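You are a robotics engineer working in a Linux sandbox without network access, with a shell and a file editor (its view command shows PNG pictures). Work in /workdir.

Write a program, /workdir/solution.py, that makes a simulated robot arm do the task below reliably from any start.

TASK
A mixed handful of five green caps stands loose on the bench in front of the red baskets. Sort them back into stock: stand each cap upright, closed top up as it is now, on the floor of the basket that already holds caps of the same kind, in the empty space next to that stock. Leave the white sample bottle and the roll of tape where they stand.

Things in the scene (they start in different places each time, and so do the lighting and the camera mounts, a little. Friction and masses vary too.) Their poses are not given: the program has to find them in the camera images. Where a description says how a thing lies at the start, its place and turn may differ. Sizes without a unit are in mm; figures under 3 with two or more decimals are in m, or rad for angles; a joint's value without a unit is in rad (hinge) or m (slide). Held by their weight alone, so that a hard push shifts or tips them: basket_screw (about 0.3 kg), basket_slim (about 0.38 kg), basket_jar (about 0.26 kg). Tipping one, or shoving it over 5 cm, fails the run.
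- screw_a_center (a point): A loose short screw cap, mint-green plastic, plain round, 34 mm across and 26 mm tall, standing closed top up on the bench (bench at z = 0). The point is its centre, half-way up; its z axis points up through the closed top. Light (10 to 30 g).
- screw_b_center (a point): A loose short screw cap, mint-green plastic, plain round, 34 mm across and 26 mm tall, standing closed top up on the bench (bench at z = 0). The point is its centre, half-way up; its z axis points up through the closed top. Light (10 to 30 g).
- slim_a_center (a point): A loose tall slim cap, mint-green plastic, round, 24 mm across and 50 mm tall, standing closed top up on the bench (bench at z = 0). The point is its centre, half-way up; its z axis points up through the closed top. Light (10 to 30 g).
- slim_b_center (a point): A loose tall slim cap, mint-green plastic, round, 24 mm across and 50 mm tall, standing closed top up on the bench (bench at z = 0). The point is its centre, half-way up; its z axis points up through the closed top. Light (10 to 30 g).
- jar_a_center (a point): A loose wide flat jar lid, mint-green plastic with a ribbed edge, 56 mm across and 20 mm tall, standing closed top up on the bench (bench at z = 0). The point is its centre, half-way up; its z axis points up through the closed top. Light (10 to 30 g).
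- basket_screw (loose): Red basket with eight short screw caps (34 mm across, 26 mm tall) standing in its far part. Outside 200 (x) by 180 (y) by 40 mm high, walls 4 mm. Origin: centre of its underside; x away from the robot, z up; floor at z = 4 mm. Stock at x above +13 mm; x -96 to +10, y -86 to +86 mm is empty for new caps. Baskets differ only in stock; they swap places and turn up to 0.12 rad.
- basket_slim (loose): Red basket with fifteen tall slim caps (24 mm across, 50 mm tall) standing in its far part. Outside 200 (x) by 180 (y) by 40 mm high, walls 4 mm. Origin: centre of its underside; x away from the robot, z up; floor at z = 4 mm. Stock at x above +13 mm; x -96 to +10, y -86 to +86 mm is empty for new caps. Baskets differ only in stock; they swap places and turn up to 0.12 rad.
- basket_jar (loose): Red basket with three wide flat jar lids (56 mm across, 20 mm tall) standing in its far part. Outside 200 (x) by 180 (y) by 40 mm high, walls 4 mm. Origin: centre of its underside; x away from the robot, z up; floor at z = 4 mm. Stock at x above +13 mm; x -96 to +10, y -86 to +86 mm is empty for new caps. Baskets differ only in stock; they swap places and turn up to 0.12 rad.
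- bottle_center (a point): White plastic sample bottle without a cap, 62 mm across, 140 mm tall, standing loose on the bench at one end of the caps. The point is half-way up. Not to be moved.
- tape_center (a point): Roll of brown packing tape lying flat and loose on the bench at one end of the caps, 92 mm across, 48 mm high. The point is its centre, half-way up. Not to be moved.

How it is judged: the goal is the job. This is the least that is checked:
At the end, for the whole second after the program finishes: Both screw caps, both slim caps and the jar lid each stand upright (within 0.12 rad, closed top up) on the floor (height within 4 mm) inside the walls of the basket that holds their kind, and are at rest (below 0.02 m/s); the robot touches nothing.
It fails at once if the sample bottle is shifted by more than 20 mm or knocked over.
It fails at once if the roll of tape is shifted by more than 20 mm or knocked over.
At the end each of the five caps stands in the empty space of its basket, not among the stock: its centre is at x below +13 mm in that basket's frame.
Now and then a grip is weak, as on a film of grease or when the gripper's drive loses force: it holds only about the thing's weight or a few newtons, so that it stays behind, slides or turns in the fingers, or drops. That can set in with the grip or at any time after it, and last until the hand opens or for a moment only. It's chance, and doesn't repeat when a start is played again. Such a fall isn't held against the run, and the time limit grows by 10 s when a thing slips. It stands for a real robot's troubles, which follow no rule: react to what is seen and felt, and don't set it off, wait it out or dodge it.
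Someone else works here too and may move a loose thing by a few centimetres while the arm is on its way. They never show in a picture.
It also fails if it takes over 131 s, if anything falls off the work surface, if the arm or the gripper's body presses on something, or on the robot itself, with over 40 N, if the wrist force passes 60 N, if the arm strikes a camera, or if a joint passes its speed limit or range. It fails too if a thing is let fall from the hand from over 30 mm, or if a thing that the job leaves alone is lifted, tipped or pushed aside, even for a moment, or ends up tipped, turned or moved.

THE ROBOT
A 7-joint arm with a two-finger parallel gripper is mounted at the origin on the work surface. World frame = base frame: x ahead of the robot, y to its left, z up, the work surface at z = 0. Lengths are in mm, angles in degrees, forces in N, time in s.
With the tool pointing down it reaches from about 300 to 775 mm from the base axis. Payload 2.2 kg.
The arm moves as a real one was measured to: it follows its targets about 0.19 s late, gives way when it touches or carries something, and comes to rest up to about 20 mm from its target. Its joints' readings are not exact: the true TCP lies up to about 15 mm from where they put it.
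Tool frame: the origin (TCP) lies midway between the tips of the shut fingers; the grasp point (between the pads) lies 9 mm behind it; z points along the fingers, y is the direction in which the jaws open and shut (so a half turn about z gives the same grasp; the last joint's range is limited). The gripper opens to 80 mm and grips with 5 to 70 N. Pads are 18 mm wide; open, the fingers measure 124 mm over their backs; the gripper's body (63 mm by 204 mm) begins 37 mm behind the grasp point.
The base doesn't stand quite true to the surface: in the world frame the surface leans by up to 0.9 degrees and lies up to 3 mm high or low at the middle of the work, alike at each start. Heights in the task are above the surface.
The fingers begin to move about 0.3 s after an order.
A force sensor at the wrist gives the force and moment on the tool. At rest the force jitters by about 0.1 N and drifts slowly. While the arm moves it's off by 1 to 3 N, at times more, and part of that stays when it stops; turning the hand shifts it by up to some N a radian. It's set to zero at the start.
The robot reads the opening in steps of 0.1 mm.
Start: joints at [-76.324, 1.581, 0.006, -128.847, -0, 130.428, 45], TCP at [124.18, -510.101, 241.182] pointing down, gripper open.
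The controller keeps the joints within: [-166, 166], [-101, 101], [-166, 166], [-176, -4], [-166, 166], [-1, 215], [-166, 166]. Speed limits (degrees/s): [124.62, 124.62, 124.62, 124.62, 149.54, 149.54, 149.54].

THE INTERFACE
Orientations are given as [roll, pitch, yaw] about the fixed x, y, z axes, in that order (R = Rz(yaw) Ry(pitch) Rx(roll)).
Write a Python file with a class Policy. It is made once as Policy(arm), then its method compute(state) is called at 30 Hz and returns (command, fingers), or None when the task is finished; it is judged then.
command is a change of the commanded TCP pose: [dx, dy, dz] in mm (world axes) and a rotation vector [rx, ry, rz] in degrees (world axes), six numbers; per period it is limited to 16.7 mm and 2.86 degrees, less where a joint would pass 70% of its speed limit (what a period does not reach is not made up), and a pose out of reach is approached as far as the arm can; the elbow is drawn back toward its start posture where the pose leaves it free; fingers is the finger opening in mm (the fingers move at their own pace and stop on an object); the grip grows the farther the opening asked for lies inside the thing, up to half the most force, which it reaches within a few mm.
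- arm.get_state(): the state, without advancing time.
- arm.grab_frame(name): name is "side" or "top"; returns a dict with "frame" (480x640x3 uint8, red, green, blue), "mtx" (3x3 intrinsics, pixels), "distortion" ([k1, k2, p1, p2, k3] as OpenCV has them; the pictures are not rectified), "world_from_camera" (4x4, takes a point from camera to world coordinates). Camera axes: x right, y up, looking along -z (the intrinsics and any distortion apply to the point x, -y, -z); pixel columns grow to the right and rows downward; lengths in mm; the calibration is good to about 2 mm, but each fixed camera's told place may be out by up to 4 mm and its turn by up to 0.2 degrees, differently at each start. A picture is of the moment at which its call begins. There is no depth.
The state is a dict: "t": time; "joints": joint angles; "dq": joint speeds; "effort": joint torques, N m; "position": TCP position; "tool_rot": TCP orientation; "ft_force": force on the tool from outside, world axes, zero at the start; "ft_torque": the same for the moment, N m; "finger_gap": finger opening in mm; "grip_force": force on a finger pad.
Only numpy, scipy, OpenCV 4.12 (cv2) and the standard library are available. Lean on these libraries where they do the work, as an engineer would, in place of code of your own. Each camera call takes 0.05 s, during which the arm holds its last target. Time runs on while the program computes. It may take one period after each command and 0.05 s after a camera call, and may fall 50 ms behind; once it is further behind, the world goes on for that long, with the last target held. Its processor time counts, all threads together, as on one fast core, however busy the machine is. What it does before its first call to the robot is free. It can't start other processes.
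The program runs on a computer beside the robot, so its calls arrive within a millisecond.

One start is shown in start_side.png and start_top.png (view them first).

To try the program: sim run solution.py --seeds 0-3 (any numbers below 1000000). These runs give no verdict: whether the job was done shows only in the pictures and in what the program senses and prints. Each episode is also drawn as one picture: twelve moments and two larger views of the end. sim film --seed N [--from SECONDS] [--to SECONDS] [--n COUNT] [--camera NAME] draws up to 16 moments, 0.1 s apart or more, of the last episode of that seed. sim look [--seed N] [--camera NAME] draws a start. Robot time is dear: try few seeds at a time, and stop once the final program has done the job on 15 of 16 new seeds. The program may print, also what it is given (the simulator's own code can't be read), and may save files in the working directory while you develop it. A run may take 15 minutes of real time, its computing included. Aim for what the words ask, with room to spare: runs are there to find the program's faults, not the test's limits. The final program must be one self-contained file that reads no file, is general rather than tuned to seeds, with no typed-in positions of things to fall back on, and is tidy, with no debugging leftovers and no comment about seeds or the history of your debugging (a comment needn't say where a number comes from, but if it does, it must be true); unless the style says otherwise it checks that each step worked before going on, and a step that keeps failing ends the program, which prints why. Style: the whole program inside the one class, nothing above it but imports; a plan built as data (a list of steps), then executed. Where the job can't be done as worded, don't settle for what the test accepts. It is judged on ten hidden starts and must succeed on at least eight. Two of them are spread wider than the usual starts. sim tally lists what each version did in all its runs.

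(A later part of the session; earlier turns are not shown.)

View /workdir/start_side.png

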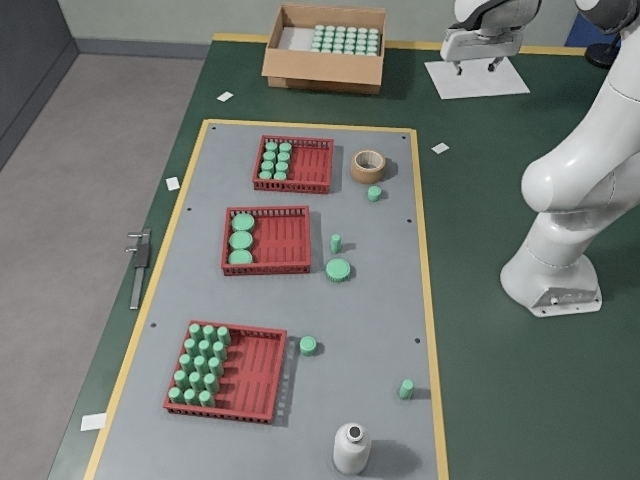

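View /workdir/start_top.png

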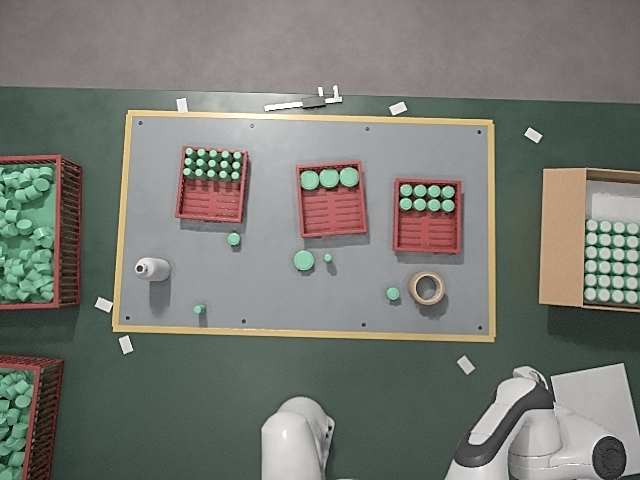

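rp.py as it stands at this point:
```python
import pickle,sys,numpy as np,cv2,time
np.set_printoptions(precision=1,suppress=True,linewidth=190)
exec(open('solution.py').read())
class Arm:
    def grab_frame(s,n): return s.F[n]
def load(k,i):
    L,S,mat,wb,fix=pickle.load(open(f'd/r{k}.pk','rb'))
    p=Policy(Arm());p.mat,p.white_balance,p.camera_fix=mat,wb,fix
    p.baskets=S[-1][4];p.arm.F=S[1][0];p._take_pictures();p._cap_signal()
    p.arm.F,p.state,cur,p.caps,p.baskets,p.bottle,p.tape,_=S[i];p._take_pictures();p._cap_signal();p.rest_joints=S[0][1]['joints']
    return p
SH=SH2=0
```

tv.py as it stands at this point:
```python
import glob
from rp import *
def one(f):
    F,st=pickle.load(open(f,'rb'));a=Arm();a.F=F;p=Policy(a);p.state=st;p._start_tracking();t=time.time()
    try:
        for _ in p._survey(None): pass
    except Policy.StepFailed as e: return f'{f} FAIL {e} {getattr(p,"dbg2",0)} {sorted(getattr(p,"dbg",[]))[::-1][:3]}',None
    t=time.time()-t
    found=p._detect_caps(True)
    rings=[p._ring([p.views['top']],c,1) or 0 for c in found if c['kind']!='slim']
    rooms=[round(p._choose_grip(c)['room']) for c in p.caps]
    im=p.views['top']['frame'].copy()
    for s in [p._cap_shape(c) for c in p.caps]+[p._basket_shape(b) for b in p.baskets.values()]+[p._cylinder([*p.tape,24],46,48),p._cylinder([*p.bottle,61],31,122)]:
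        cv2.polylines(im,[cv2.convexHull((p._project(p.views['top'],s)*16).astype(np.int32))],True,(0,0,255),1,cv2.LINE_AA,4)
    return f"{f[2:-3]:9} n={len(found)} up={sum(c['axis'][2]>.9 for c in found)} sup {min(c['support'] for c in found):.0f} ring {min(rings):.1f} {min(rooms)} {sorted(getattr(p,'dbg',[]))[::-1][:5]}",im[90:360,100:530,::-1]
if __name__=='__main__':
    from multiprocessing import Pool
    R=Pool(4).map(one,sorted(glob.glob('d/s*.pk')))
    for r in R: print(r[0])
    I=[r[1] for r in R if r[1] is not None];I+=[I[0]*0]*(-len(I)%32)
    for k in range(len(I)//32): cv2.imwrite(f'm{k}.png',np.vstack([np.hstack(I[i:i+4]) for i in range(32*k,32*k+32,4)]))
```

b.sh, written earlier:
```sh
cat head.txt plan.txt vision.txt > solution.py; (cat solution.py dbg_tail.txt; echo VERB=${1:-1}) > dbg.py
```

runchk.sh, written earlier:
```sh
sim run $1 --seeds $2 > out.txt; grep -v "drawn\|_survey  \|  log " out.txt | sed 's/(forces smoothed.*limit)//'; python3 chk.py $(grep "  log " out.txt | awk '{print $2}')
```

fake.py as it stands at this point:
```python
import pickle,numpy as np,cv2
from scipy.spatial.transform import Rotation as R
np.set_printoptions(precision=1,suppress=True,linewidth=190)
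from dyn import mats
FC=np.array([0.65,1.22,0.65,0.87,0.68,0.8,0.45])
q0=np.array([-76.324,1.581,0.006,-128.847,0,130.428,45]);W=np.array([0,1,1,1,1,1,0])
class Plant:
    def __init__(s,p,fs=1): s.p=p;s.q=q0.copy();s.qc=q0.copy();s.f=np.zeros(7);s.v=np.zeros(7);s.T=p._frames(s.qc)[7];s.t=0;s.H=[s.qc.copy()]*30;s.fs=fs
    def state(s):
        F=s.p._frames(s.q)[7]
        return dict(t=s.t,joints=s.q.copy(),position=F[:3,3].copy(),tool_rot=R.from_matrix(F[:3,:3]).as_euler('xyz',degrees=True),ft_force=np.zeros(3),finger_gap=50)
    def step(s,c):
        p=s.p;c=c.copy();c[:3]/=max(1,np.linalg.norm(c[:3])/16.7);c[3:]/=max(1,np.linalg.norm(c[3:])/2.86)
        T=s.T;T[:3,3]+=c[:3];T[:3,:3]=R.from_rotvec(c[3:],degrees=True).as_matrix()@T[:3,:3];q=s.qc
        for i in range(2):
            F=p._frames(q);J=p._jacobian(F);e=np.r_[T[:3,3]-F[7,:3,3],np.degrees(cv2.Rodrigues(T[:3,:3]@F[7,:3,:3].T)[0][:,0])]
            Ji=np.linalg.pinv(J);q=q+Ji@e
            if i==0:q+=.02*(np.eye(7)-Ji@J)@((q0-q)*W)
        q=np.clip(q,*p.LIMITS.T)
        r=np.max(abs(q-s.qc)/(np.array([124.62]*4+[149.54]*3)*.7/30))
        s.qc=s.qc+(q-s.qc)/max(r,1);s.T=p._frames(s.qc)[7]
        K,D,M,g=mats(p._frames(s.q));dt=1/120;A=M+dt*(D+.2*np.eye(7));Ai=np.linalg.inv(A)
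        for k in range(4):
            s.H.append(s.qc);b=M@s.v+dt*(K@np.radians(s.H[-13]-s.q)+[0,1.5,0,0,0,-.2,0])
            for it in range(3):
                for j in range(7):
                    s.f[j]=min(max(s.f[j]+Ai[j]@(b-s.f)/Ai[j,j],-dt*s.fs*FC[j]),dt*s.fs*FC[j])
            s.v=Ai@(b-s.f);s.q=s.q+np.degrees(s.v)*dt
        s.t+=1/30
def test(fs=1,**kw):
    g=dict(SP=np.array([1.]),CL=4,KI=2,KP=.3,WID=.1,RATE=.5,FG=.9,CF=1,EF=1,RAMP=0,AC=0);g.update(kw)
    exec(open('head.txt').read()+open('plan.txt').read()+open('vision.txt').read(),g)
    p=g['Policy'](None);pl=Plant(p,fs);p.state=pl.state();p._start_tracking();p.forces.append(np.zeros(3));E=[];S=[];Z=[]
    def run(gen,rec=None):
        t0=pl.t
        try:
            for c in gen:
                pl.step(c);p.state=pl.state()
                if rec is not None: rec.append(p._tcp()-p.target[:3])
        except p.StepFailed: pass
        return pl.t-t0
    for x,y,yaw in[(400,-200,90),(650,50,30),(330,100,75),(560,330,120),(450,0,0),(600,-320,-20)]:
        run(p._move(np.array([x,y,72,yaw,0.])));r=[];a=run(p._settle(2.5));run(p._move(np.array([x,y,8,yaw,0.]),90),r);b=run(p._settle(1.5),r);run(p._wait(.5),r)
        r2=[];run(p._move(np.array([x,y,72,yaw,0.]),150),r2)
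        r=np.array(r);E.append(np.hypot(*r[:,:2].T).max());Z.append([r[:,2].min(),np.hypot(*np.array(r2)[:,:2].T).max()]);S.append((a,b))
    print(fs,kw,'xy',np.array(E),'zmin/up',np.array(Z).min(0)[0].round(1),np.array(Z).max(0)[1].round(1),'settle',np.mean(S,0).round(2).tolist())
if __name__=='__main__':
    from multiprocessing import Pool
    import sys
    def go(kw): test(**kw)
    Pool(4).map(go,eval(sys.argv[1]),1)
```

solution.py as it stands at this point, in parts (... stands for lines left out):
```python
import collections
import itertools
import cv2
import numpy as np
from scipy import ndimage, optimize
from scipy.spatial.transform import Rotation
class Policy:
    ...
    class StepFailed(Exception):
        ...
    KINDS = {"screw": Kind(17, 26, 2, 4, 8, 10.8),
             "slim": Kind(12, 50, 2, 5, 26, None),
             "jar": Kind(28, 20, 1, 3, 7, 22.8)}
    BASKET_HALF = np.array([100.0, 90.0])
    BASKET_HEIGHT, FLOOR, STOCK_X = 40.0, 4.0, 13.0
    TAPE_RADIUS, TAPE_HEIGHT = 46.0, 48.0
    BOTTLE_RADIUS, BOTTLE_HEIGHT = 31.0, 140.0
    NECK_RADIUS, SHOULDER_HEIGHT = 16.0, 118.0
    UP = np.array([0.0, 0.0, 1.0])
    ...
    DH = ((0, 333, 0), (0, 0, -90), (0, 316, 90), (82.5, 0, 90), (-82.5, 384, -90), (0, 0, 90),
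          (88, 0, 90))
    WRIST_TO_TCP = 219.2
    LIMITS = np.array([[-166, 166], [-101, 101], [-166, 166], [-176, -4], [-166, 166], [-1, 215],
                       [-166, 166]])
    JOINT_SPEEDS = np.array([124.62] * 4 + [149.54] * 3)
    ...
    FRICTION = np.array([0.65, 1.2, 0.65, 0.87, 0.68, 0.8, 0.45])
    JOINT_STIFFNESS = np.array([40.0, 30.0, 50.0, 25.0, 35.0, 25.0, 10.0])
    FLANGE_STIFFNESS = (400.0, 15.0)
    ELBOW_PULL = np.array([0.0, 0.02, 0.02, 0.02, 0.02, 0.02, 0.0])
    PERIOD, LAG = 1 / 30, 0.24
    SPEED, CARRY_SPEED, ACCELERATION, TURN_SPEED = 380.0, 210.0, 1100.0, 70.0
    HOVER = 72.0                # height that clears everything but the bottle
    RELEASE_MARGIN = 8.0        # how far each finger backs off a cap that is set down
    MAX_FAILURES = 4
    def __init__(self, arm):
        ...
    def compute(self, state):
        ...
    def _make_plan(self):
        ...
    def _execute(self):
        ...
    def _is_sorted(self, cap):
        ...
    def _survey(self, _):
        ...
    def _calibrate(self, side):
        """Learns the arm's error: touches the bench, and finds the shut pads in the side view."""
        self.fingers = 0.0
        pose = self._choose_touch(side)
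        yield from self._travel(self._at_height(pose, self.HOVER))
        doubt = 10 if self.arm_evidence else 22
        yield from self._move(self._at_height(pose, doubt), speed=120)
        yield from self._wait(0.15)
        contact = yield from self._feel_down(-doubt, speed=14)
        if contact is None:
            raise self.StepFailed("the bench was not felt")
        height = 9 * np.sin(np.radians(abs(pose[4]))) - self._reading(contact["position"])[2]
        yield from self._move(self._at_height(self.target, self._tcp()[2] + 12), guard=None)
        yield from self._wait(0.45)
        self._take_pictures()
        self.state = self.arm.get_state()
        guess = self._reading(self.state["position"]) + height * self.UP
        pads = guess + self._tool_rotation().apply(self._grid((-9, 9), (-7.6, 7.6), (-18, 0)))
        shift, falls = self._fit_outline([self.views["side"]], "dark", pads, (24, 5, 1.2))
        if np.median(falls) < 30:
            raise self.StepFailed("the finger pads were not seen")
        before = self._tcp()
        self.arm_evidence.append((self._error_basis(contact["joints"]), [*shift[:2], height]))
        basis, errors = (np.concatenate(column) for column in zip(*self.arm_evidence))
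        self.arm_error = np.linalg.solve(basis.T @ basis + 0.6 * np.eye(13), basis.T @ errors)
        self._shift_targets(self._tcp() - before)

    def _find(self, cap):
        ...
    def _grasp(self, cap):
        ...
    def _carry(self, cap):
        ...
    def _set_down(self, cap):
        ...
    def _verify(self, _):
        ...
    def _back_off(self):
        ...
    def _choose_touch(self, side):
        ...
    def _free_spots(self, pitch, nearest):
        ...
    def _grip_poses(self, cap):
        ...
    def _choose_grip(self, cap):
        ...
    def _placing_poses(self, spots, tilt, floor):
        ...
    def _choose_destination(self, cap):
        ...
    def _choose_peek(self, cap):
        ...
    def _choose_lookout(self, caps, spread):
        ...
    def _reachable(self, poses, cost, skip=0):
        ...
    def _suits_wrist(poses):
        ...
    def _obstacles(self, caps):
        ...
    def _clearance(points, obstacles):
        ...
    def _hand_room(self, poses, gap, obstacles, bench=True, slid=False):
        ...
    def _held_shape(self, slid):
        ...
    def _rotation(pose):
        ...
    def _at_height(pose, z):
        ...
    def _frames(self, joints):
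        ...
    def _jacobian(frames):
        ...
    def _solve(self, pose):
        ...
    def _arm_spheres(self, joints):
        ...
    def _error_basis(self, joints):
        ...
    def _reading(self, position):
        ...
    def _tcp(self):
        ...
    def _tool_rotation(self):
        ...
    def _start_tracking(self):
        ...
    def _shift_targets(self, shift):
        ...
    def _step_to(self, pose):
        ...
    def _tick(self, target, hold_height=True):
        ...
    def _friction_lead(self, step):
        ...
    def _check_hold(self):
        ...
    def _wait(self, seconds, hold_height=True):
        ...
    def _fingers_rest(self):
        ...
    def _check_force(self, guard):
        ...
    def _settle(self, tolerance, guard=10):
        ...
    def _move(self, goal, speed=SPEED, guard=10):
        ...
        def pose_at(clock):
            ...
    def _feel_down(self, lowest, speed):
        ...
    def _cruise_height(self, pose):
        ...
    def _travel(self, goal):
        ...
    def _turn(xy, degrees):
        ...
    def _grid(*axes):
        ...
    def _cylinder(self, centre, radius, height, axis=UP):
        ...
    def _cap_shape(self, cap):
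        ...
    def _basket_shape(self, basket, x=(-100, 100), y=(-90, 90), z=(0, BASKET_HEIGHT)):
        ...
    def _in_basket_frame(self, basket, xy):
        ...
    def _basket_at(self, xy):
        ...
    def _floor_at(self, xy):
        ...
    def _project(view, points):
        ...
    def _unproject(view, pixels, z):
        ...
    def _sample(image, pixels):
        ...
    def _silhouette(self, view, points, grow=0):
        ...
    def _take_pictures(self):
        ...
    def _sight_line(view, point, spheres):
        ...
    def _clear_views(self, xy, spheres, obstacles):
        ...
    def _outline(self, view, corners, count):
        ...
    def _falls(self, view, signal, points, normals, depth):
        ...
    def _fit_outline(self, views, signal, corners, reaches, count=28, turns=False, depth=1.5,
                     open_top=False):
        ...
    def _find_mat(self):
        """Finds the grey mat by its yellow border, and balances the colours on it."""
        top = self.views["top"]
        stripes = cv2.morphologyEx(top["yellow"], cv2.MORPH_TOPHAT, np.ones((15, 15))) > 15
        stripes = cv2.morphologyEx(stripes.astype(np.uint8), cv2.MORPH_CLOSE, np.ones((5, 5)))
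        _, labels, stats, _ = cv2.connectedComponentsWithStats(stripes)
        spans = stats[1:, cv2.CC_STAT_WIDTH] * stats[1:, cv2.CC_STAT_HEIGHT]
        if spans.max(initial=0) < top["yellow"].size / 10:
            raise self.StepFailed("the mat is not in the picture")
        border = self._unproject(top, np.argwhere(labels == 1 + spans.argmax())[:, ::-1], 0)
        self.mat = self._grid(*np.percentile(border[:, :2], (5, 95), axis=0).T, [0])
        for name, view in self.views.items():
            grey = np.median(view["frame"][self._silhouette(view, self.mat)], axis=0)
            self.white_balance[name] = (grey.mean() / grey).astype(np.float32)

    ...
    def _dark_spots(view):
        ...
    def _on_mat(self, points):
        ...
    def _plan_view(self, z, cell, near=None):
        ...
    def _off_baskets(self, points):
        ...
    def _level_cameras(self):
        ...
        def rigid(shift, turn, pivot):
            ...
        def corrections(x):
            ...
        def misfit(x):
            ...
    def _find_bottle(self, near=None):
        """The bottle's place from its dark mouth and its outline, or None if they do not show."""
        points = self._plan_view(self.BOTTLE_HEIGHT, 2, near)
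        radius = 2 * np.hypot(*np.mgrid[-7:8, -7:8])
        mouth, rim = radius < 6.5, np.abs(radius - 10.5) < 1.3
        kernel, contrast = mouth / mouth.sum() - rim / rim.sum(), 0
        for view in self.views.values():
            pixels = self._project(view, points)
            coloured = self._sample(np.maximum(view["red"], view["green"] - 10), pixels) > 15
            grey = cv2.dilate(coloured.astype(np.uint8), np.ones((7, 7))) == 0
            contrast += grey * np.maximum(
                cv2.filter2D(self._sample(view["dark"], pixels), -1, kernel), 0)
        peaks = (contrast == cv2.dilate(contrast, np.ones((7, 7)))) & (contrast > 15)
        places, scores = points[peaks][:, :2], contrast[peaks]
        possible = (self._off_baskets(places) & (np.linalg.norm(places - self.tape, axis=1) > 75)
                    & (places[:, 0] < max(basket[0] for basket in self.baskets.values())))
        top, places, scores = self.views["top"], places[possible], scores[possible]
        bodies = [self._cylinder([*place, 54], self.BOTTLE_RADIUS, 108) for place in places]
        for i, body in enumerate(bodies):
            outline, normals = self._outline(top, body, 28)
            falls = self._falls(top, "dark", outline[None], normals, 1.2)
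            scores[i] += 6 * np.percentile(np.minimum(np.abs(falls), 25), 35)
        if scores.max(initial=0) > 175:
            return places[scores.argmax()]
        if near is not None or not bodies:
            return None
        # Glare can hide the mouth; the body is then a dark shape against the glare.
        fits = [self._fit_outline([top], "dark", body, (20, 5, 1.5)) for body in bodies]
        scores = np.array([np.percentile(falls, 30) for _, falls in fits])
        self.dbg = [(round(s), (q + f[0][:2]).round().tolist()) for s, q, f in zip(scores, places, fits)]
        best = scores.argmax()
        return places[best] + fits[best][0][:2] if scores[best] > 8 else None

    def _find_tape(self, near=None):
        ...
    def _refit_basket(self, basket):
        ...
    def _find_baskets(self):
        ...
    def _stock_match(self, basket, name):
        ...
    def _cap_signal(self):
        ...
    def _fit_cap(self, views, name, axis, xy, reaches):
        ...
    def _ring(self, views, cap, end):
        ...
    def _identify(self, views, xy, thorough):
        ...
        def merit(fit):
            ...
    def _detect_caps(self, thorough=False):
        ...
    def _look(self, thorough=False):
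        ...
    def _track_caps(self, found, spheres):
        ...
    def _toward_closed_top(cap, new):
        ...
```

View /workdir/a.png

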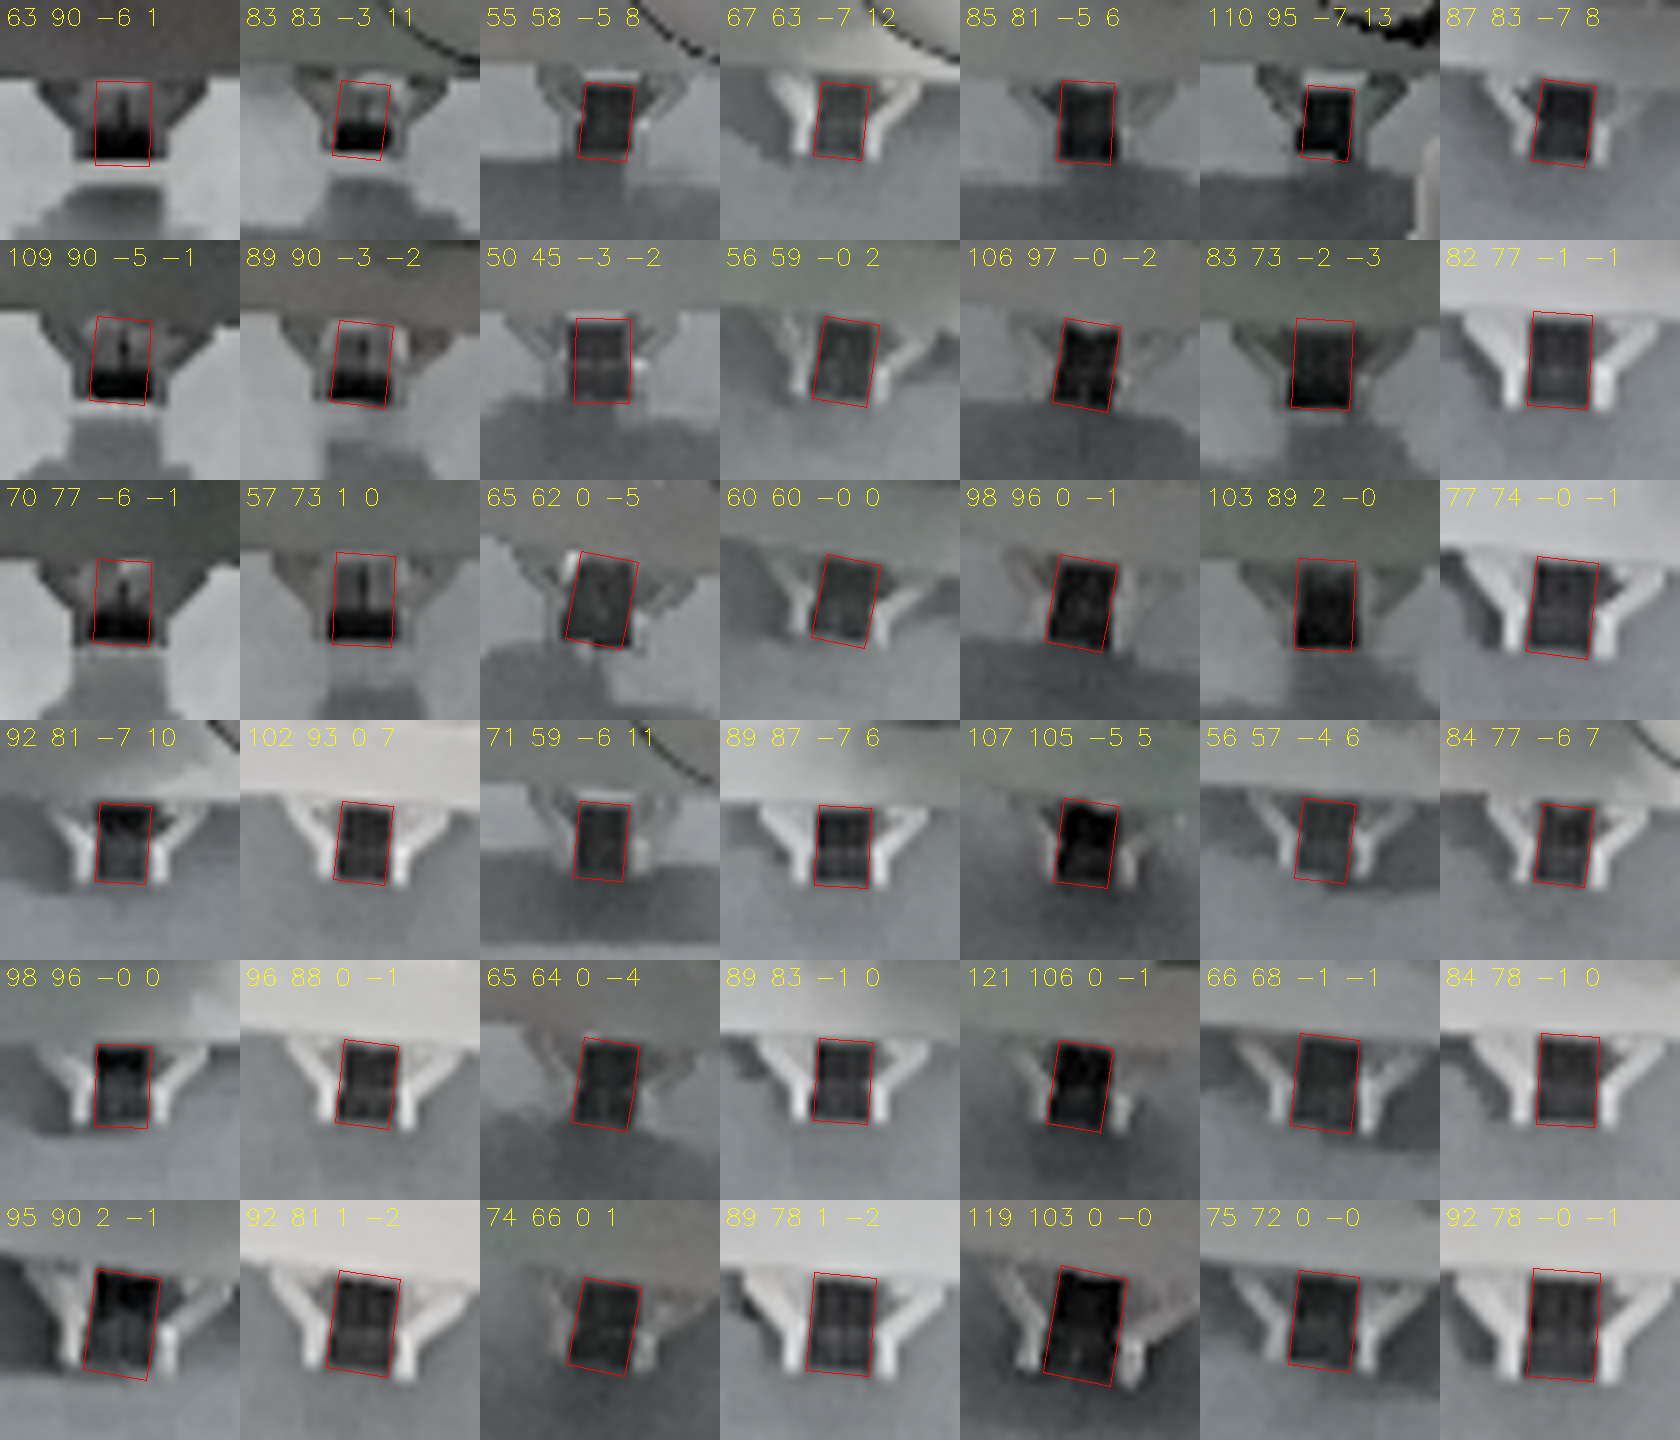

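```bash
cd /workdir; python3 - <<'E'
from ed import Ed
e=Ed('plan.txt')
e.between('''        pads = guess + self._tool_rotation()''','''        basis, errors = (np''','''        pads = guess + self._tool_rotation().apply(self._grid((-9, 9), (-8, 8), (-18, -1)))
        # Against the light only the pads' front is black, so their upper edge is not relied on.
        view = dict(self.views["side"], black=-np.log(275 - self.views["side"]["dark"]))
        shift, falls = self._fit_outline([view], "black", pads, (24, 7, 1.5), open_top=True)
        if falls.mean() < 0.3:
            raise self.StepFailed("the finger pads were not seen")
        evidence = self._error_basis(contact["joints"]), np.r_[shift[:2], height]
        surprise = np.linalg.norm(evidence[1] - evidence[0] @ self.arm_error)
        if self.arm_evidence and surprise > 12:
            self.arm_evidence.pop()
            raise self.StepFailed(f"this touch and the last disagree by {surprise:.0f} mm")
        before = self._tcp()
        self.arm_evidence.append(evidence)
''')
e.save()
E
sed -n '/def _calibrate/,/def _find/p' plan.txt; cat ed.py
cat > g.py <<'E'
from rp import *
F,st=pickle.load(open('d/s421743.pk','rb'));a=Arm();a.F=F;p=Policy(a);p.state=st;p._start_tracking()
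try:
    for _ in p._survey(None): pass
except Exception as e: print(e, sorted(p.dbg)[::-1])
im=F['top']['frame'][250:400,50:250,::-1]
cv2.imwrite('a.png',np.hstack([cv2.resize(im,None,fx=4,fy=4,interpolation=cv2.INTER_CUBIC),cv2.resize(F['side']['frame'][...,::-1],(800,600))]))
print(p._unproject(p.views['top'],[115,328],140),p.mat,p.tape)
E
sh b.sh 0; python3 g.py
```

View /workdir/a.png

```text
    def _calibrate(self, side):
        """Learns the arm's error: touches the bench, and finds the shut pads in the side view."""
        self.fingers = 0.0
        pose = self._choose_touch(side)
        yield from self._travel(self._at_height(pose, self.HOVER))
        doubt = 10 if self.arm_evidence else 22
        yield from self._move(self._at_height(pose, doubt), speed=120)
        yield from self._wait(0.15)
        contact = yield from self._feel_down(-doubt, speed=14)
        if contact is None:
            raise self.StepFailed("the bench was not felt")
        height = 9 * np.sin(np.radians(abs(pose[4]))) - self._reading(contact["position"])[2]
        yield from self._move(self._at_height(self.target, self._tcp()[2] + 12), guard=None)
        yield from self._wait(0.45)
        self._take_pictures()
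        self.state = self.arm.get_state()
        guess = self._reading(self.state["position"]) + height * self.UP
        pads = guess + self._tool_rotation().apply(self._grid((-9, 9), (-8, 8), (-18, -1)))
        # Against the light only the pads' front is black, so their upper edge is not relied on.
        view = dict(self.views["side"], black=-np.log(275 - self.views["side"]["dark"]))
        shift, falls = self._fit_outline([view], "black", pads, (24, 7, 1.5), open_top=True)
        if falls.mean() < 0.3:
            raise self.StepFailed("the finger pads were not seen")
        evidence = self._error_basis(contact["joints"]), np.r_[shift[:2], height]
        surprise = np.linalg.norm(evidence[1] - evidence[0] @ self.arm_error)
        if self.arm_evidence and surprise > 12:
            self.arm_evidence.pop()
            raise self.StepFailed(f"this touch and the last disagree by {surprise:.0f} mm")
        before = self._tcp()
        self.arm_evidence.append(evidence)
        basis, errors = (np.concatenate(column) for column in zip(*self.arm_evidence))
        self.arm_error = np.linalg.solve(basis.T @ basis + 0.6 * np.eye(13), basis.T @ errors)
        self._shift_targets(self._tcp() - before)

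    def _find(self, cap):
class Ed:
    def __init__(s,f): s.f=f; s.s=open(f).read()
    def rep(s,a,b,n=1):
        assert s.s.count(a)>=1,a
        assert n==0 or s.s.count(a)==n,(a,s.s.count(a))
        s.s=s.s.replace(a,b)
    def between(s,a,b,new):
        i=s.s.index(a);j=s.s.index(b,i+1);s.s=s.s[:i]+new+s.s[j:]
    def save(s): open(s.f,'w').write(s.s)
the bottle was not found [(6, [451.0, -148.0]), (5, [451.0, -147.0]), (5, [451.0, -148.0]), (3, [552.0, 639.0]), (3, [478.0, 626.0]), (2, [553.0, 639.0]), (2, [512.0, 130.0]), (2, [368.0, -630.0]), (1, [656.0, -568.0]), (1, [635.0, 635.0]), (1, [618.0, 634.0]), (1, [599.0, -505.0]), (1, [586.0, 642.0]), (1, [558.0, 629.0]), (1, [539.0, -591.0]), (1, [536.0, -29.0]), (1, [505.0, 627.0]), (1, [491.0, -129.0]), (1, [491.0, -130.0]), (1, [491.0, -130.0]), (1, [486.0, -379.0]), (1, [435.0, 623.0]), (1, [404.0, 265.0]), (1, [375.0, 379.0]), (1, [364.0, 619.0]), (0, [654.0, -526.0]), (0, [618.0, 633.0]), (0, [618.0, -497.0]), (0, [618.0, -497.0]), (0, [616.0, -506.0]), (0, [616.0, -506.0]), (0, [599.0, -506.0]), (0, [598.0, -506.0]), (0, [593.0, -506.0]), (0, [592.0, -593.0]), (0, [588.0, 490.0]), (0, [587.0, 490.0]), (0, [570.0, -591.0]), (0, [570.0, -592.0]), (0, [552.0, 504.0]), (0, [541.0, -509.0]), (0, [532.0, -508.0]), (0, [500.0, 461.0]), (0, [460.0, -509.0]), (0, [440.0, -81.0]), (0, [411.0, -388.0]), (0, [410.0, -444.0]), (0, [407.0, 622.0]), (0, [401.0, 455.0]), (0, [398.0, 497.0]), (0, [379.0, 386.0]), (0, [373.0, -367.0]), (0, [373.0, -437.0]), (0, [370.0, -632.0]), (0, [364.0, -379.0]), (0, [350.0, -456.0]), (0, [348.0, 489.0]), (0, [346.0, 619.0]), (0, [346.0, 619.0]), (0, [341.0, 290.0]), (0, [341.0, 290.0]), (0, [329.0, -388.0]), (-1, [650.0, -595.0]), (-1, [637.0, -594.0]), (-1, [606.0, -569.0]), (-1, [598.0, -568.0]), (-1, [598.0, -568.0]), (-1, [557.0, -591.0]), (-1, [556.0, -568.0]), (-1, [537.0, -507.0]), (-1, [537.0, -507.0]), (-1, [529.0, 629.0]), (-1, [523.0, -477.0]), (-1, [520.0, -589.0]), (-1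, [514.0, -568.0]), (-1, [512.0, 481.0]), (-1, [512.0, 481.0]), (-1, [511.0, -568.0]), (-1, [494.0, 627.0]), (-1, [437.0, 460.0]), (-1, [434.0, -391.0]), (-1, [434.0, -391.0]), (-1, [430.0, -455.0]), (-1, [423.0, -451.0]), (-1, [420.0, -80.0]), (-1, [419.0, 24.0]), (-1, [418.0, -437.0]), (-1, [401.0, 455.0]), (-1, [393.0, 455.0]), (-1, [385.0, 204.0]), (-1, [384.0, 204.0]), (-1, [347.0, 619.0]), (-1, [342.0, -447.0]), (-2, [643.0, -507.0]), (-2, [461.0, -567.0]), (-2, [460.0, -585.0]), (-2, [460.0, -585.0]), (-2, [460.0, -585.0]), (-2, [425.0, 503.0]), (-2, [417.0, 621.0]), (-2, [400.0, 621.0]), (-2, [345.0, -620.0]), (-3, [460.0, -527.0]), (-3, [362.0, 548.0]), (-3, [329.0, 480.0]), (-4, [362.0, 548.0])]
[[276.3 482.7 140. ]] [[ 440.3 -538.2    0. ]
 [ 440.3  550.7    0. ]
 [ 886.4 -538.2    0. ]
 [ 886.4  550.7    0. ]] [ 392.3 -528.2]
```

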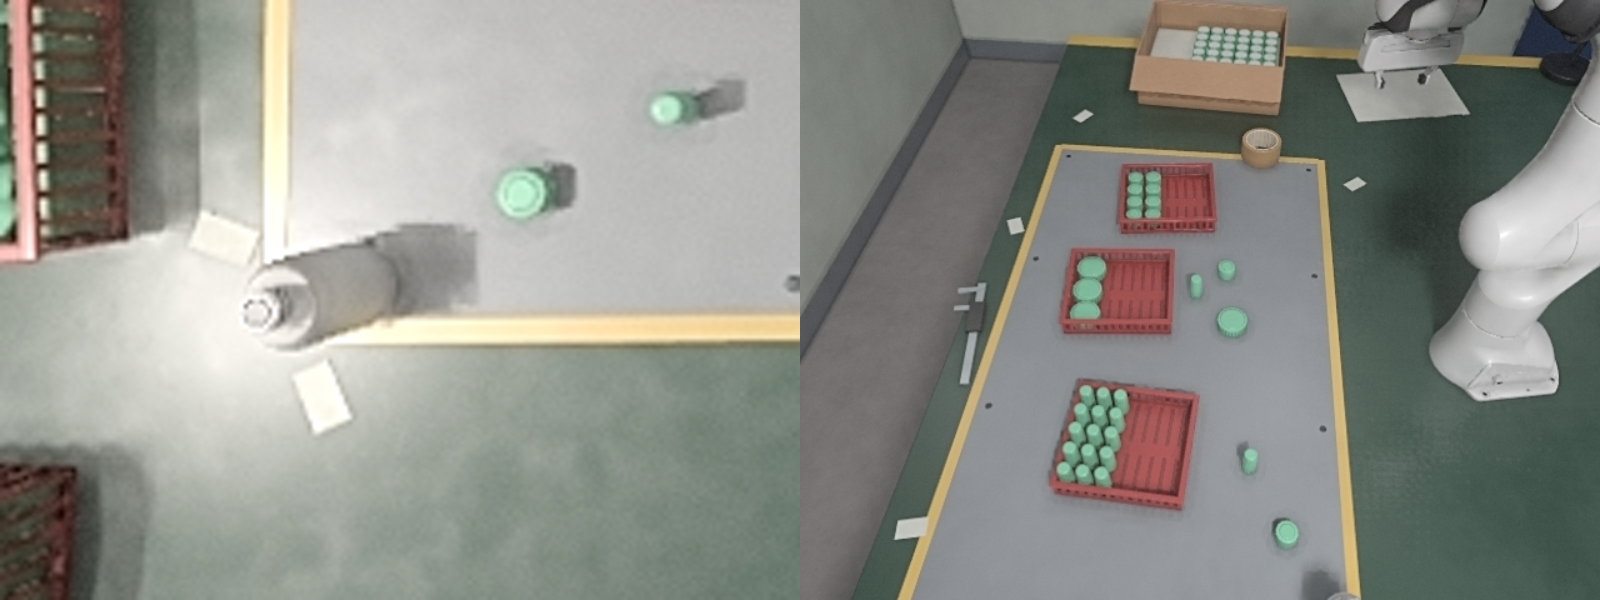

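```bash
cd /workdir; cat > g2.py <<'E'
from rp import *
import glob
for f in sorted(glob.glob('d/s*.pk')):
    F,st=pickle.load(open(f,'rb'));a=Arm();a.F=F;p=Policy(a);p.state=st;p._take_pictures()
    top=p.views['top']
    s = cv2.morphologyEx(top["yellow"], cv2.MORPH_TOPHAT, np.ones((15, 15))) > 15
    s = cv2.morphologyEx(s.astype(np.uint8), cv2.MORPH_CLOSE, np.ones((5, 5)))
    n,l,S,_=cv2.connectedComponentsWithStats(s)
    o=[]
    for i in range(1,n):
        if S[i,2:4].max()>90:
            b=p._unproject(top,np.argwhere(l==i)[:,::-1],0)[:,:2]
            o.append(np.percentile(b,(1,99),axis=0).T.ravel().round().astype(int).tolist())
    p._find_mat()
    print(f[2:-3],p.mat[[0,-1],:2].T.ravel().round(),o)
E
python3 g2.py
```

```text
s0 [ 236.  886. -546.  541.] [[232, 889, -552, 546]]
s1 [ 240.  891. -543.  543.] [[237, 894, -548, 548]]
s2 [ 239.  888. -541.  544.] [[236, 892, -546, 550]]
s3 [ 232.  880. -534.  549.] [[229, 884, -539, 555]]
s382586 [ 234.  883. -547.  539.] [[231, 886, -552, 544]]
s383688 [ 236.  885. -542.  543.] [[233, 889, -547, 549]]
s384771 [ 237.  884. -547.  535.] [[234, 888, -553, 541]]
s384994 [ 231.  878. -543.  541.] [[228, 881, -548, 547]]
s385251 [ 236.  886. -539.  548.] [[233, 890, -545, 553]]
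s385548 [ 235.  882. -542.  540.] [[232, 886, -547, 546]]
s385581 [ 241.  889. -535.  549.] [[238, 893, -540, 554]]
s385675 [ 231.  879. -543.  542.] [[228, 882, -549, 547]]
s386350 [ 236.  885. -539.  547.] [[232, 889, -544, 553]]
s387523 [ 233.  882. -541.  544.] [[230, 886, -546, 550]]
s388495 [ 236.  884. -544.  538.] [[233, 887, -550, 544]]
s389856 [ 238.  889. -538.  547.] [[235, 892, -544, 553]]
s390910 [ 238.  888. -543.  541.] [[235, 891, -549, 547]]
s391117 [ 239.  888. -541.  544.] [[236, 892, -547, 550]]
s392162 [ 236.  885. -538.  545.] [[233, 888, -543, 552]]
s392375 [ 232.  881. -543.  543.] [[229, 884, -549, 549]]
s394768 [ 231.  880. -547.  537.] [[228, 884, -553, 543]]
s395304 [ 236.  885. -545.  540.] [[233, 889, -550, 546]]
s395791 [ 233.  881. -550.  535.] [[230, 885, -556, 540]]
s395971 [ 233.  883. -542.  546.] [[230, 886, -548, 551]]
s396323 [ 227.  874. -541.  540.] [[224, 878, -547, 546]]
s396454 [ 236.  885. -545.  540.] [[233, 889, -551, 546]]
s396544 [ 236.  885. -542.  541.] [[233, 888, -548, 547]]
s397500 [ 236.  886. -538.  547.] [[233, 890, -544, 552]]
s397550 [ 238.  889. -543.  544.] [[235, 893, -548, 550]]
s4 [ 235.  883. -541.  541.] [[232, 886, -546, 547]]
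s401791 [ 235.  884. -533.  550.] [[232, 888, -539, 556]]
s401936 [ 235.  885. -542.  546.] [[232, 889, -547, 551]]
s403501 [ 236.  885. -548.  536.] [[233, 888, -554, 541]]
s403729 [ 233.  882. -546.  538.] [[230, 886, -552, 543]]
s404331 [ 233.  882. -544.  540.] [[230, 886, -549, 545]]
s406134 [ 233.  883. -538.  546.] [[230, 887, -544, 552]]
s407208 [ 234.  882. -544.  540.] [[231, 886, -549, 546]]
s407303 [ 235.  882. -545.  540.] [[232, 886, -550, 545]]
s407638 [ 234.  882. -548.  537.] [[230, 886, -553, 542]]
s413496 [ 234.  883. -541.  543.] [[231, 887, -547, 548]]
s414683 [ 232.  879. -540.  542.] [[229, 883, -546, 547]]
s416790 [ 239.  888. -545.  540.] [[236, 892, -551, 546]]
s417134 [ 235.  884. -537.  548.] [[232, 887, -543, 554]]
s418428 [ 232.  881. -542.  543.] [[228, 884, -548, 549]]
s418872 [ 236.  884. -549.  536.] [[232, 888, -554, 541]]
s418891 [ 233.  884. -543.  543.] [[230, 888, -549, 549]]
s419036 [ 233.  882. -548.  535.] [[230, 885, -554, 542]]
s419135 [ 229.  878. -544.  541.] [[225, 882, -550, 547]]
s419157 [ 233.  880. -540.  543.] [[229, 883, -545, 548]]
s420144 [ 235.  887. -541.  545.] [[232, 890, -547, 551]]
s421314 [ 244.  894. -542.  542.] [[241, 898, -548, 548]]
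s421350 [ 237.  887. -539.  548.] [[233, 890, -544, 553]]
s421743 [ 440.  886. -538.  551.] [[378, 889, -543, 555], [231, 374, -548, 472]]
s5 [ 233.  880. -542.  540.] [[229, 884, -548, 546]]
s6 [ 233.  883. -545.  540.] [[230, 887, -551, 546]]
s7 [ 234.  883. -544.  540.] [[231, 886, -549, 546]]
sr386_31 [ 234.  883. -540.  545.] [[231, 887, -545, 551]]
sr388_44 [ 230.  880. -544.  542.] [[227, 883, -549, 548]]
sr393_58 [ 233.  882. -547.  538.] [[230, 886, -552, 543]]
sr401_29 [ 236.  885. -539.  544.] [[233, 889, -545, 549]]
sr412_38 [ 232.  881. -541.  546.] [[229, 885, -544, 551]]
sr414_39 [ 238.  887. -542.  544.] [[235, 891, -548, 549]]
sr417_44 [ 236.  884. -542.  542.] [[233, 888, -548, 548]]
sr419_25 [ 231.  879. -537.  547.] [[228, 882, -543, 553]]
```

```bash
cd /workdir; python3 - <<'E'
from ed import Ed
e=Ed('vision.txt')
e.between('''        spans = stats[1:''','''        self.mat = self._grid''','''        lengths = stats[1:, [cv2.CC_STAT_WIDTH, cv2.CC_STAT_HEIGHT]].max(axis=1)
        if lengths.max(initial=0) < 200:
            raise self.StepFailed("the mat is not in the picture")
        # Things that stand on the border cut it into pieces.
        pieces = np.isin(labels, 1 + np.flatnonzero(lengths > 90))
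        border = self._unproject(top, np.argwhere(pieces)[:, ::-1], 0)
''')
e.rep('''        if scores.max(initial=0) > 175:''','''        self.dbg2=np.sort(scores)[::-1][:3].round()
        if scores.max(initial=0) > 175:''')
e.save()
E
sh b.sh 0; sed -i 's/{sorted(getattr(p,.dbg.,\[\]))\[::-1\]\[:5\]}/{p.dbg2} {p.bottle.round()} {sorted(getattr(p,\x27dbg\x27,[]))[::-1][:5]}/' tv.py; OMP_NUM_THREADS=1 python3 tv.py
```

```text
s0        n=5 up=5 sup 30 ring 6.2 19 [364. 109.  97.] [416. 388.] []
s1        n=5 up=5 sup 30 ring 7.6 25 [387. 123.  88.] [ 286. -281.] []
s2        n=5 up=5 sup 25 ring 7.4 18 [357. 102.  89.] [455. 439.] []
s3        n=5 up=5 sup 30 ring 7.1 16 [344. 100.  93.] [490. 394.] []
s382586   n=5 up=5 sup 32 ring 5.8 19 [317. 132.  87.] [402. 373.] []
s383688   n=5 up=5 sup 19 ring 2.5 19 [402.  87.  85.] [ 408. -386.] []
s384771   n=5 up=5 sup 26 ring 5.4 26 [350.  89.  89.] [411. 437.] []
s384994   n=5 up=5 sup 19 ring 6.1 26 [285. 106. 103.] [ 381. -409.] []
s385251   n=5 up=5 sup 26 ring 4.8 26 [336. 118. 114.] [ 452. -371.] []
s385548   n=5 up=5 sup 31 ring 9.1 23 [364. 100.  97.] [307. 424.] []
s385581   n=5 up=5 sup 25 ring 7.9 15 [332. 110. 104.] [443. 375.] []
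s385675   n=5 up=5 sup 24 ring 5.3 16 [355. 116. 108.] [399. 367.] []
s386350   n=5 up=5 sup 27 ring 5.1 20 [387. 110. 106.] [392. 407.] []
s387523   n=5 up=5 sup 26 ring 7.7 25 [324. 100.  96.] [ 363. -387.] []
s388495   n=5 up=5 sup 27 ring 8.1 16 [370. 110. 100.] [ 400. -386.] []
s389856   n=5 up=5 sup 26 ring 6.6 24 [227. 136. 119.] [ 432. -350.] []
s390910   n=5 up=5 sup 25 ring 8.7 16 [268. 129.  96.] [416. 389.] []
s391117   n=5 up=5 sup 23 ring 4.0 26 [327.  97.  87.] [ 389. -407.] []
s392162   n=5 up=5 sup 31 ring 7.5 28 [263. 107. 102.] [474. 424.] []
s392375   n=5 up=5 sup 30 ring 10.5 15 [297.  85.  82.] [448. 361.] []
s394768   n=5 up=5 sup 26 ring 6.9 26 [309. 115. 101.] [ 453. -485.] []
s395304   n=5 up=5 sup 29 ring 5.9 26 [320.  99.  93.] [396. 415.] []
s395791   n=5 up=5 sup 24 ring 9.6 25 [296. 145. 107.] [ 419. -368.] []
s395971   n=5 up=5 sup 30 ring 7.2 24 [333.  94.  90.] [467. 404.] []
s396323   n=5 up=5 sup 29 ring 5.9 11 [398. 105. 104.] [391. 387.] []
s396454   n=5 up=5 sup 26 ring 8.3 23 [350. 120. 108.] [ 384. -429.] []
s396544   n=5 up=5 sup 25 ring 8.9 31 [376. 110. 102.] [394. 402.] []
s397500   n=5 up=5 sup 31 ring 4.0 23 [356. 103.  99.] [ 414. -386.] []
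s397550   n=5 up=5 sup 30 ring 6.9 20 [386.  99.  91.] [ 432. -417.] []
s4        n=5 up=5 sup 29 ring 9.3 16 [393. 104.  89.] [ 323. -269.] []
s401791   n=5 up=5 sup 23 ring 6.2 19 [358. 113.  97.] [361. 427.] []
s401936   n=5 up=5 sup 24 ring 6.2 20 [341.  92.  86.] [409. 370.] []
s403501   n=5 up=5 sup 23 ring 7.1 25 [357. 104. 100.] [400. 358.] []
s403729   n=5 up=5 sup 27 ring 5.1 16 [305. 104.  93.] [ 421. -364.] []
s404331   n=5 up=5 sup 26 ring 6.2 24 [268. 113. 103.] [ 409. -358.] []
s406134   n=5 up=5 sup 29 ring 7.4 14 [372. 101.  97.] [475. 394.] []
s407208   n=5 up=5 sup 30 ring 7.9 26 [299. 103.  91.] [416. 370.] []
s407303   n=5 up=5 sup 28 ring 9.3 14 [329. 106. 106.] [489. 375.] []
s407638   n=5 up=5 sup 25 ring 7.1 23 [307.  75.  72.] [ 410. -366.] []
s413496   n=5 up=5 sup 31 ring 7.6 16 [323.  98.  97.] [ 478. -371.] []
s414683   n=5 up=5 sup 31 ring 6.0 26 [394.  88.  87.] [424. 364.] []
s416790   n=5 up=5 sup 23 ring 7.3 26 [404. 132. 104.] [ 425. -437.] []
s417134   n=5 up=5 sup 22 ring 5.9 25 [338.  80.  79.] [ 383. -397.] []
s418428   n=5 up=5 sup 27 ring 5.8 21 [382. 102. 101.] [486. 370.] []
s418872   n=5 up=5 sup 21 ring 5.0 17 [276. 120. 102.] [280. 347.] []
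s418891   n=5 up=5 sup 19 ring 6.3 26 [366. 117. 105.] [437. 415.] []
s419036   n=5 up=5 sup 30 ring 8.2 28 [354.  88.  82.] [ 381. -358.] []
s419135   n=5 up=5 sup 22 ring 6.7 16 [348.  99.  96.] [415. 422.] []
s419157   n=5 up=5 sup 26 ring 8.7 25 [306.  99.  93.] [427. 366.] []
s420144   n=5 up=5 sup 29 ring 8.3 17 [354. 103.  97.] [383. 381.] []
s421314   n=5 up=5 sup 28 ring 9.3 26 [278. 113. 109.] [440. 400.] []
s421350   n=5 up=5 sup 23 ring 6.9 26 [391. 110.  85.] [431. 427.] []
s421743   n=5 up=5 sup 28 ring 7.8 26 [111.  99.  93.] [284. 458.] [(34, [284.0, 458.0]), (23, [289.0, 428.0]), (16, [293.0, 419.0]), (14, [288.0, 441.0]), (14, [288.0, 441.0])]
s5        n=5 up=5 sup 22 ring 8.2 22 [365.  87.  83.] [ 403. -378.] []
s6        n=5 up=5 sup 22 ring 7.2 26 [318. 124.  92.] [291. 387.] []
s7        n=5 up=5 sup 28 ring 7.5 24 [380. 104.  98.] [ 446. -364.] []
sr386_31  n=5 up=5 sup 27 ring 7.3 27 [362.  91.  86.] [ 346. -266.] []
sr388_44  n=5 up=5 sup 24 ring 5.6 26 [324. 119. 105.] [436. 408.] []
sr393_58  n=5 up=5 sup 27 ring 6.5 22 [394. 109. 107.] [431. 413.] []
sr401_29  n=5 up=5 sup 29 ring 7.0 21 [205. 129. 102.] [ 400. -399.] []
sr412_38  n=5 up=5 sup 27 ring 5.2 19 [346. 121. 104.] [430. 369.] []
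sr414_39  n=5 up=5 sup 27 ring 7.0 16 [237. 106.  99.] [484. 378.] []
sr417_44  n=5 up=5 sup 25 ring 7.1 16 [322. 106.  91.] [ 448. -398.] []
sr419_25  n=5 up=5 sup 29 ring 6.7 20 [313.  76.  74.] [ 405. -435.] []
```

```bash
cd /workdir; cat > g.py <<'E'
from rp import *
F,st=pickle.load(open('d/s421743.pk','rb'));a=Arm();a.F=F;p=Policy(a);p.state=st;p._start_tracking()
for _ in p._survey(None): pass
im=cv2.resize(F['top']['frame'][280:360,90:200,::-1],None,fx=10,fy=10,interpolation=cv2.INTER_CUBIC)
for b,col in((p.bottle,(0,0,255)),(p._unproject(p.views['top'],[114.3,327.8],140)[0,:2],(255,0,0))):
  print(b)
  for s in(p._cylinder([*b,54],31,108),p._cylinder([*b,140],16,0)):
    cv2.polylines(im,[cv2.convexHull(((p._project(p.views['top'],s)-[90,280]+.5)*10).astype(np.int32))],True,col)
cv2.imwrite('a.png',im)
E
python3 g.py
```

View /workdir/a.png

```text
[284.2 457.9]
[276.1 482.2]
```

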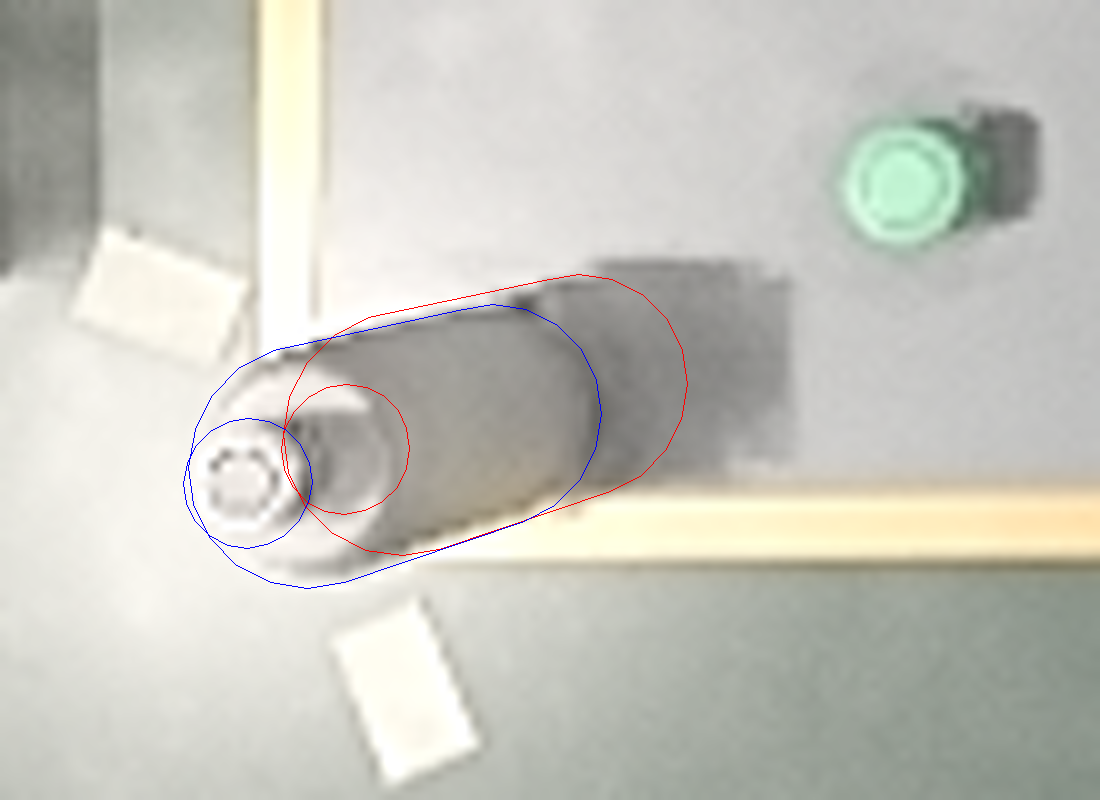

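```bash
cd /workdir; python3 - <<'E'
from ed import Ed
e=Ed('vision.txt')
e.s=''.join(l for l in e.s.splitlines(True) if 'self.dbg' not in l)
e.rep('scores[best] > 8 else','scores[best] > 15 else')
e.rep("# Glare can hide the mouth; the body is then a dark shape against the glare.","# Glare can hide the mouth; the body and its shadow then give a rougher place.")
e.save()
E
sed -i 's/{p.dbg2} //' tv.py; sh b.sh 0; grep -n dbg solution.py; awk 'length>100{print FILENAME": "FNR": "length}' solution.py; sh runchk.sh dbg.py 13,16,142
```

```text
solution.py: 235: 101
solution.py: 440: 101
solution.py: 701: 102
solution.py: 743: 103
solution.py: 972: 103
seed 13: ran (81.47 s, 1.03 s of it while the program computed)
  peaks : {'wrist_N': 11.27, 'joint_speed': 0.54}; upsets: ['screw_a was moved 32 mm at 2.4 s']
  printed:
    78.2-79.9 _verify  screw 1[-42.8  12.1]d[-0.8  0.1] screw 2[-40.9 -37.9]d[ 1.  -1.9] slim 1[-41.1 -36.1]d[ 0.9 -0.2] slim 2[-42.4  37. ]d[-0.3  1.1] jar 1[-40.6  -0.8]d[ 1.4 -0.7]
    79.9 s: all five caps stand in their baskets.
seed 16: ran (80.53 s, 0.7 s of it while the program computed)
  peaks : {'wrist_N': 11.6, 'joint_speed': 0.52}; upsets: ['screw_a was moved 20 mm at 3.4 s']
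  printed:
    77.2-78.9 _verify  screw 1[-39.1  23.6]d[ 2.9 -0.6] screw 2[-41.2 -26.8]d[ 0.7 -2.9] slim 1[-43.3 -39.5]d[-1.  -3.6] slim 2[-41.8  33.9]d[ 0.4 -2.1] jar 1[-39.4  -0.2]d[ 2.6 -0.1]
    78.9 s: all five caps stand in their baskets.
seed 142: ran (81.43 s, 0.87 s of it while the program computed)
  peaks : {'wrist_N': 10.06, 'joint_speed': 0.55}
  printed:
    78.2-79.8 _verify  screw 1[-41.3 -34.9]d[0.6 1.2] screw 2[-43.6  27.5]d[-2.   3.3] slim 1[-40.6 -36.8]d[ 1.4 -0.9] slim 2[-40.8  35.4]d[ 1.2 -0.7] jar 1[-41.8   0.3]d[0.2 0.3]
    79.8 s: all five caps stand in their baskets.
3 run
414_39 basket moved [0.0, 0.0, 0.0] est dev [0.  0.  0.4] bottle/tape dev 0.0 2.0 room tape/bottle [28.7 48.1] Fjump 22 weak []
393_58 basket moved [0.0, 0.0, 0.0] est dev [0. 0. 0.] bottle/tape dev 0.0 2.0 room tape/bottle [46.9 14.2] Fjump 17 weak []
421_38 basket moved [0.0, 0.4, 0.0] est dev [0. 0. 0.] bottle/tape dev 0.0 4.0 room tape/bottle [67.8 40. ] Fjump 19 weak []
```

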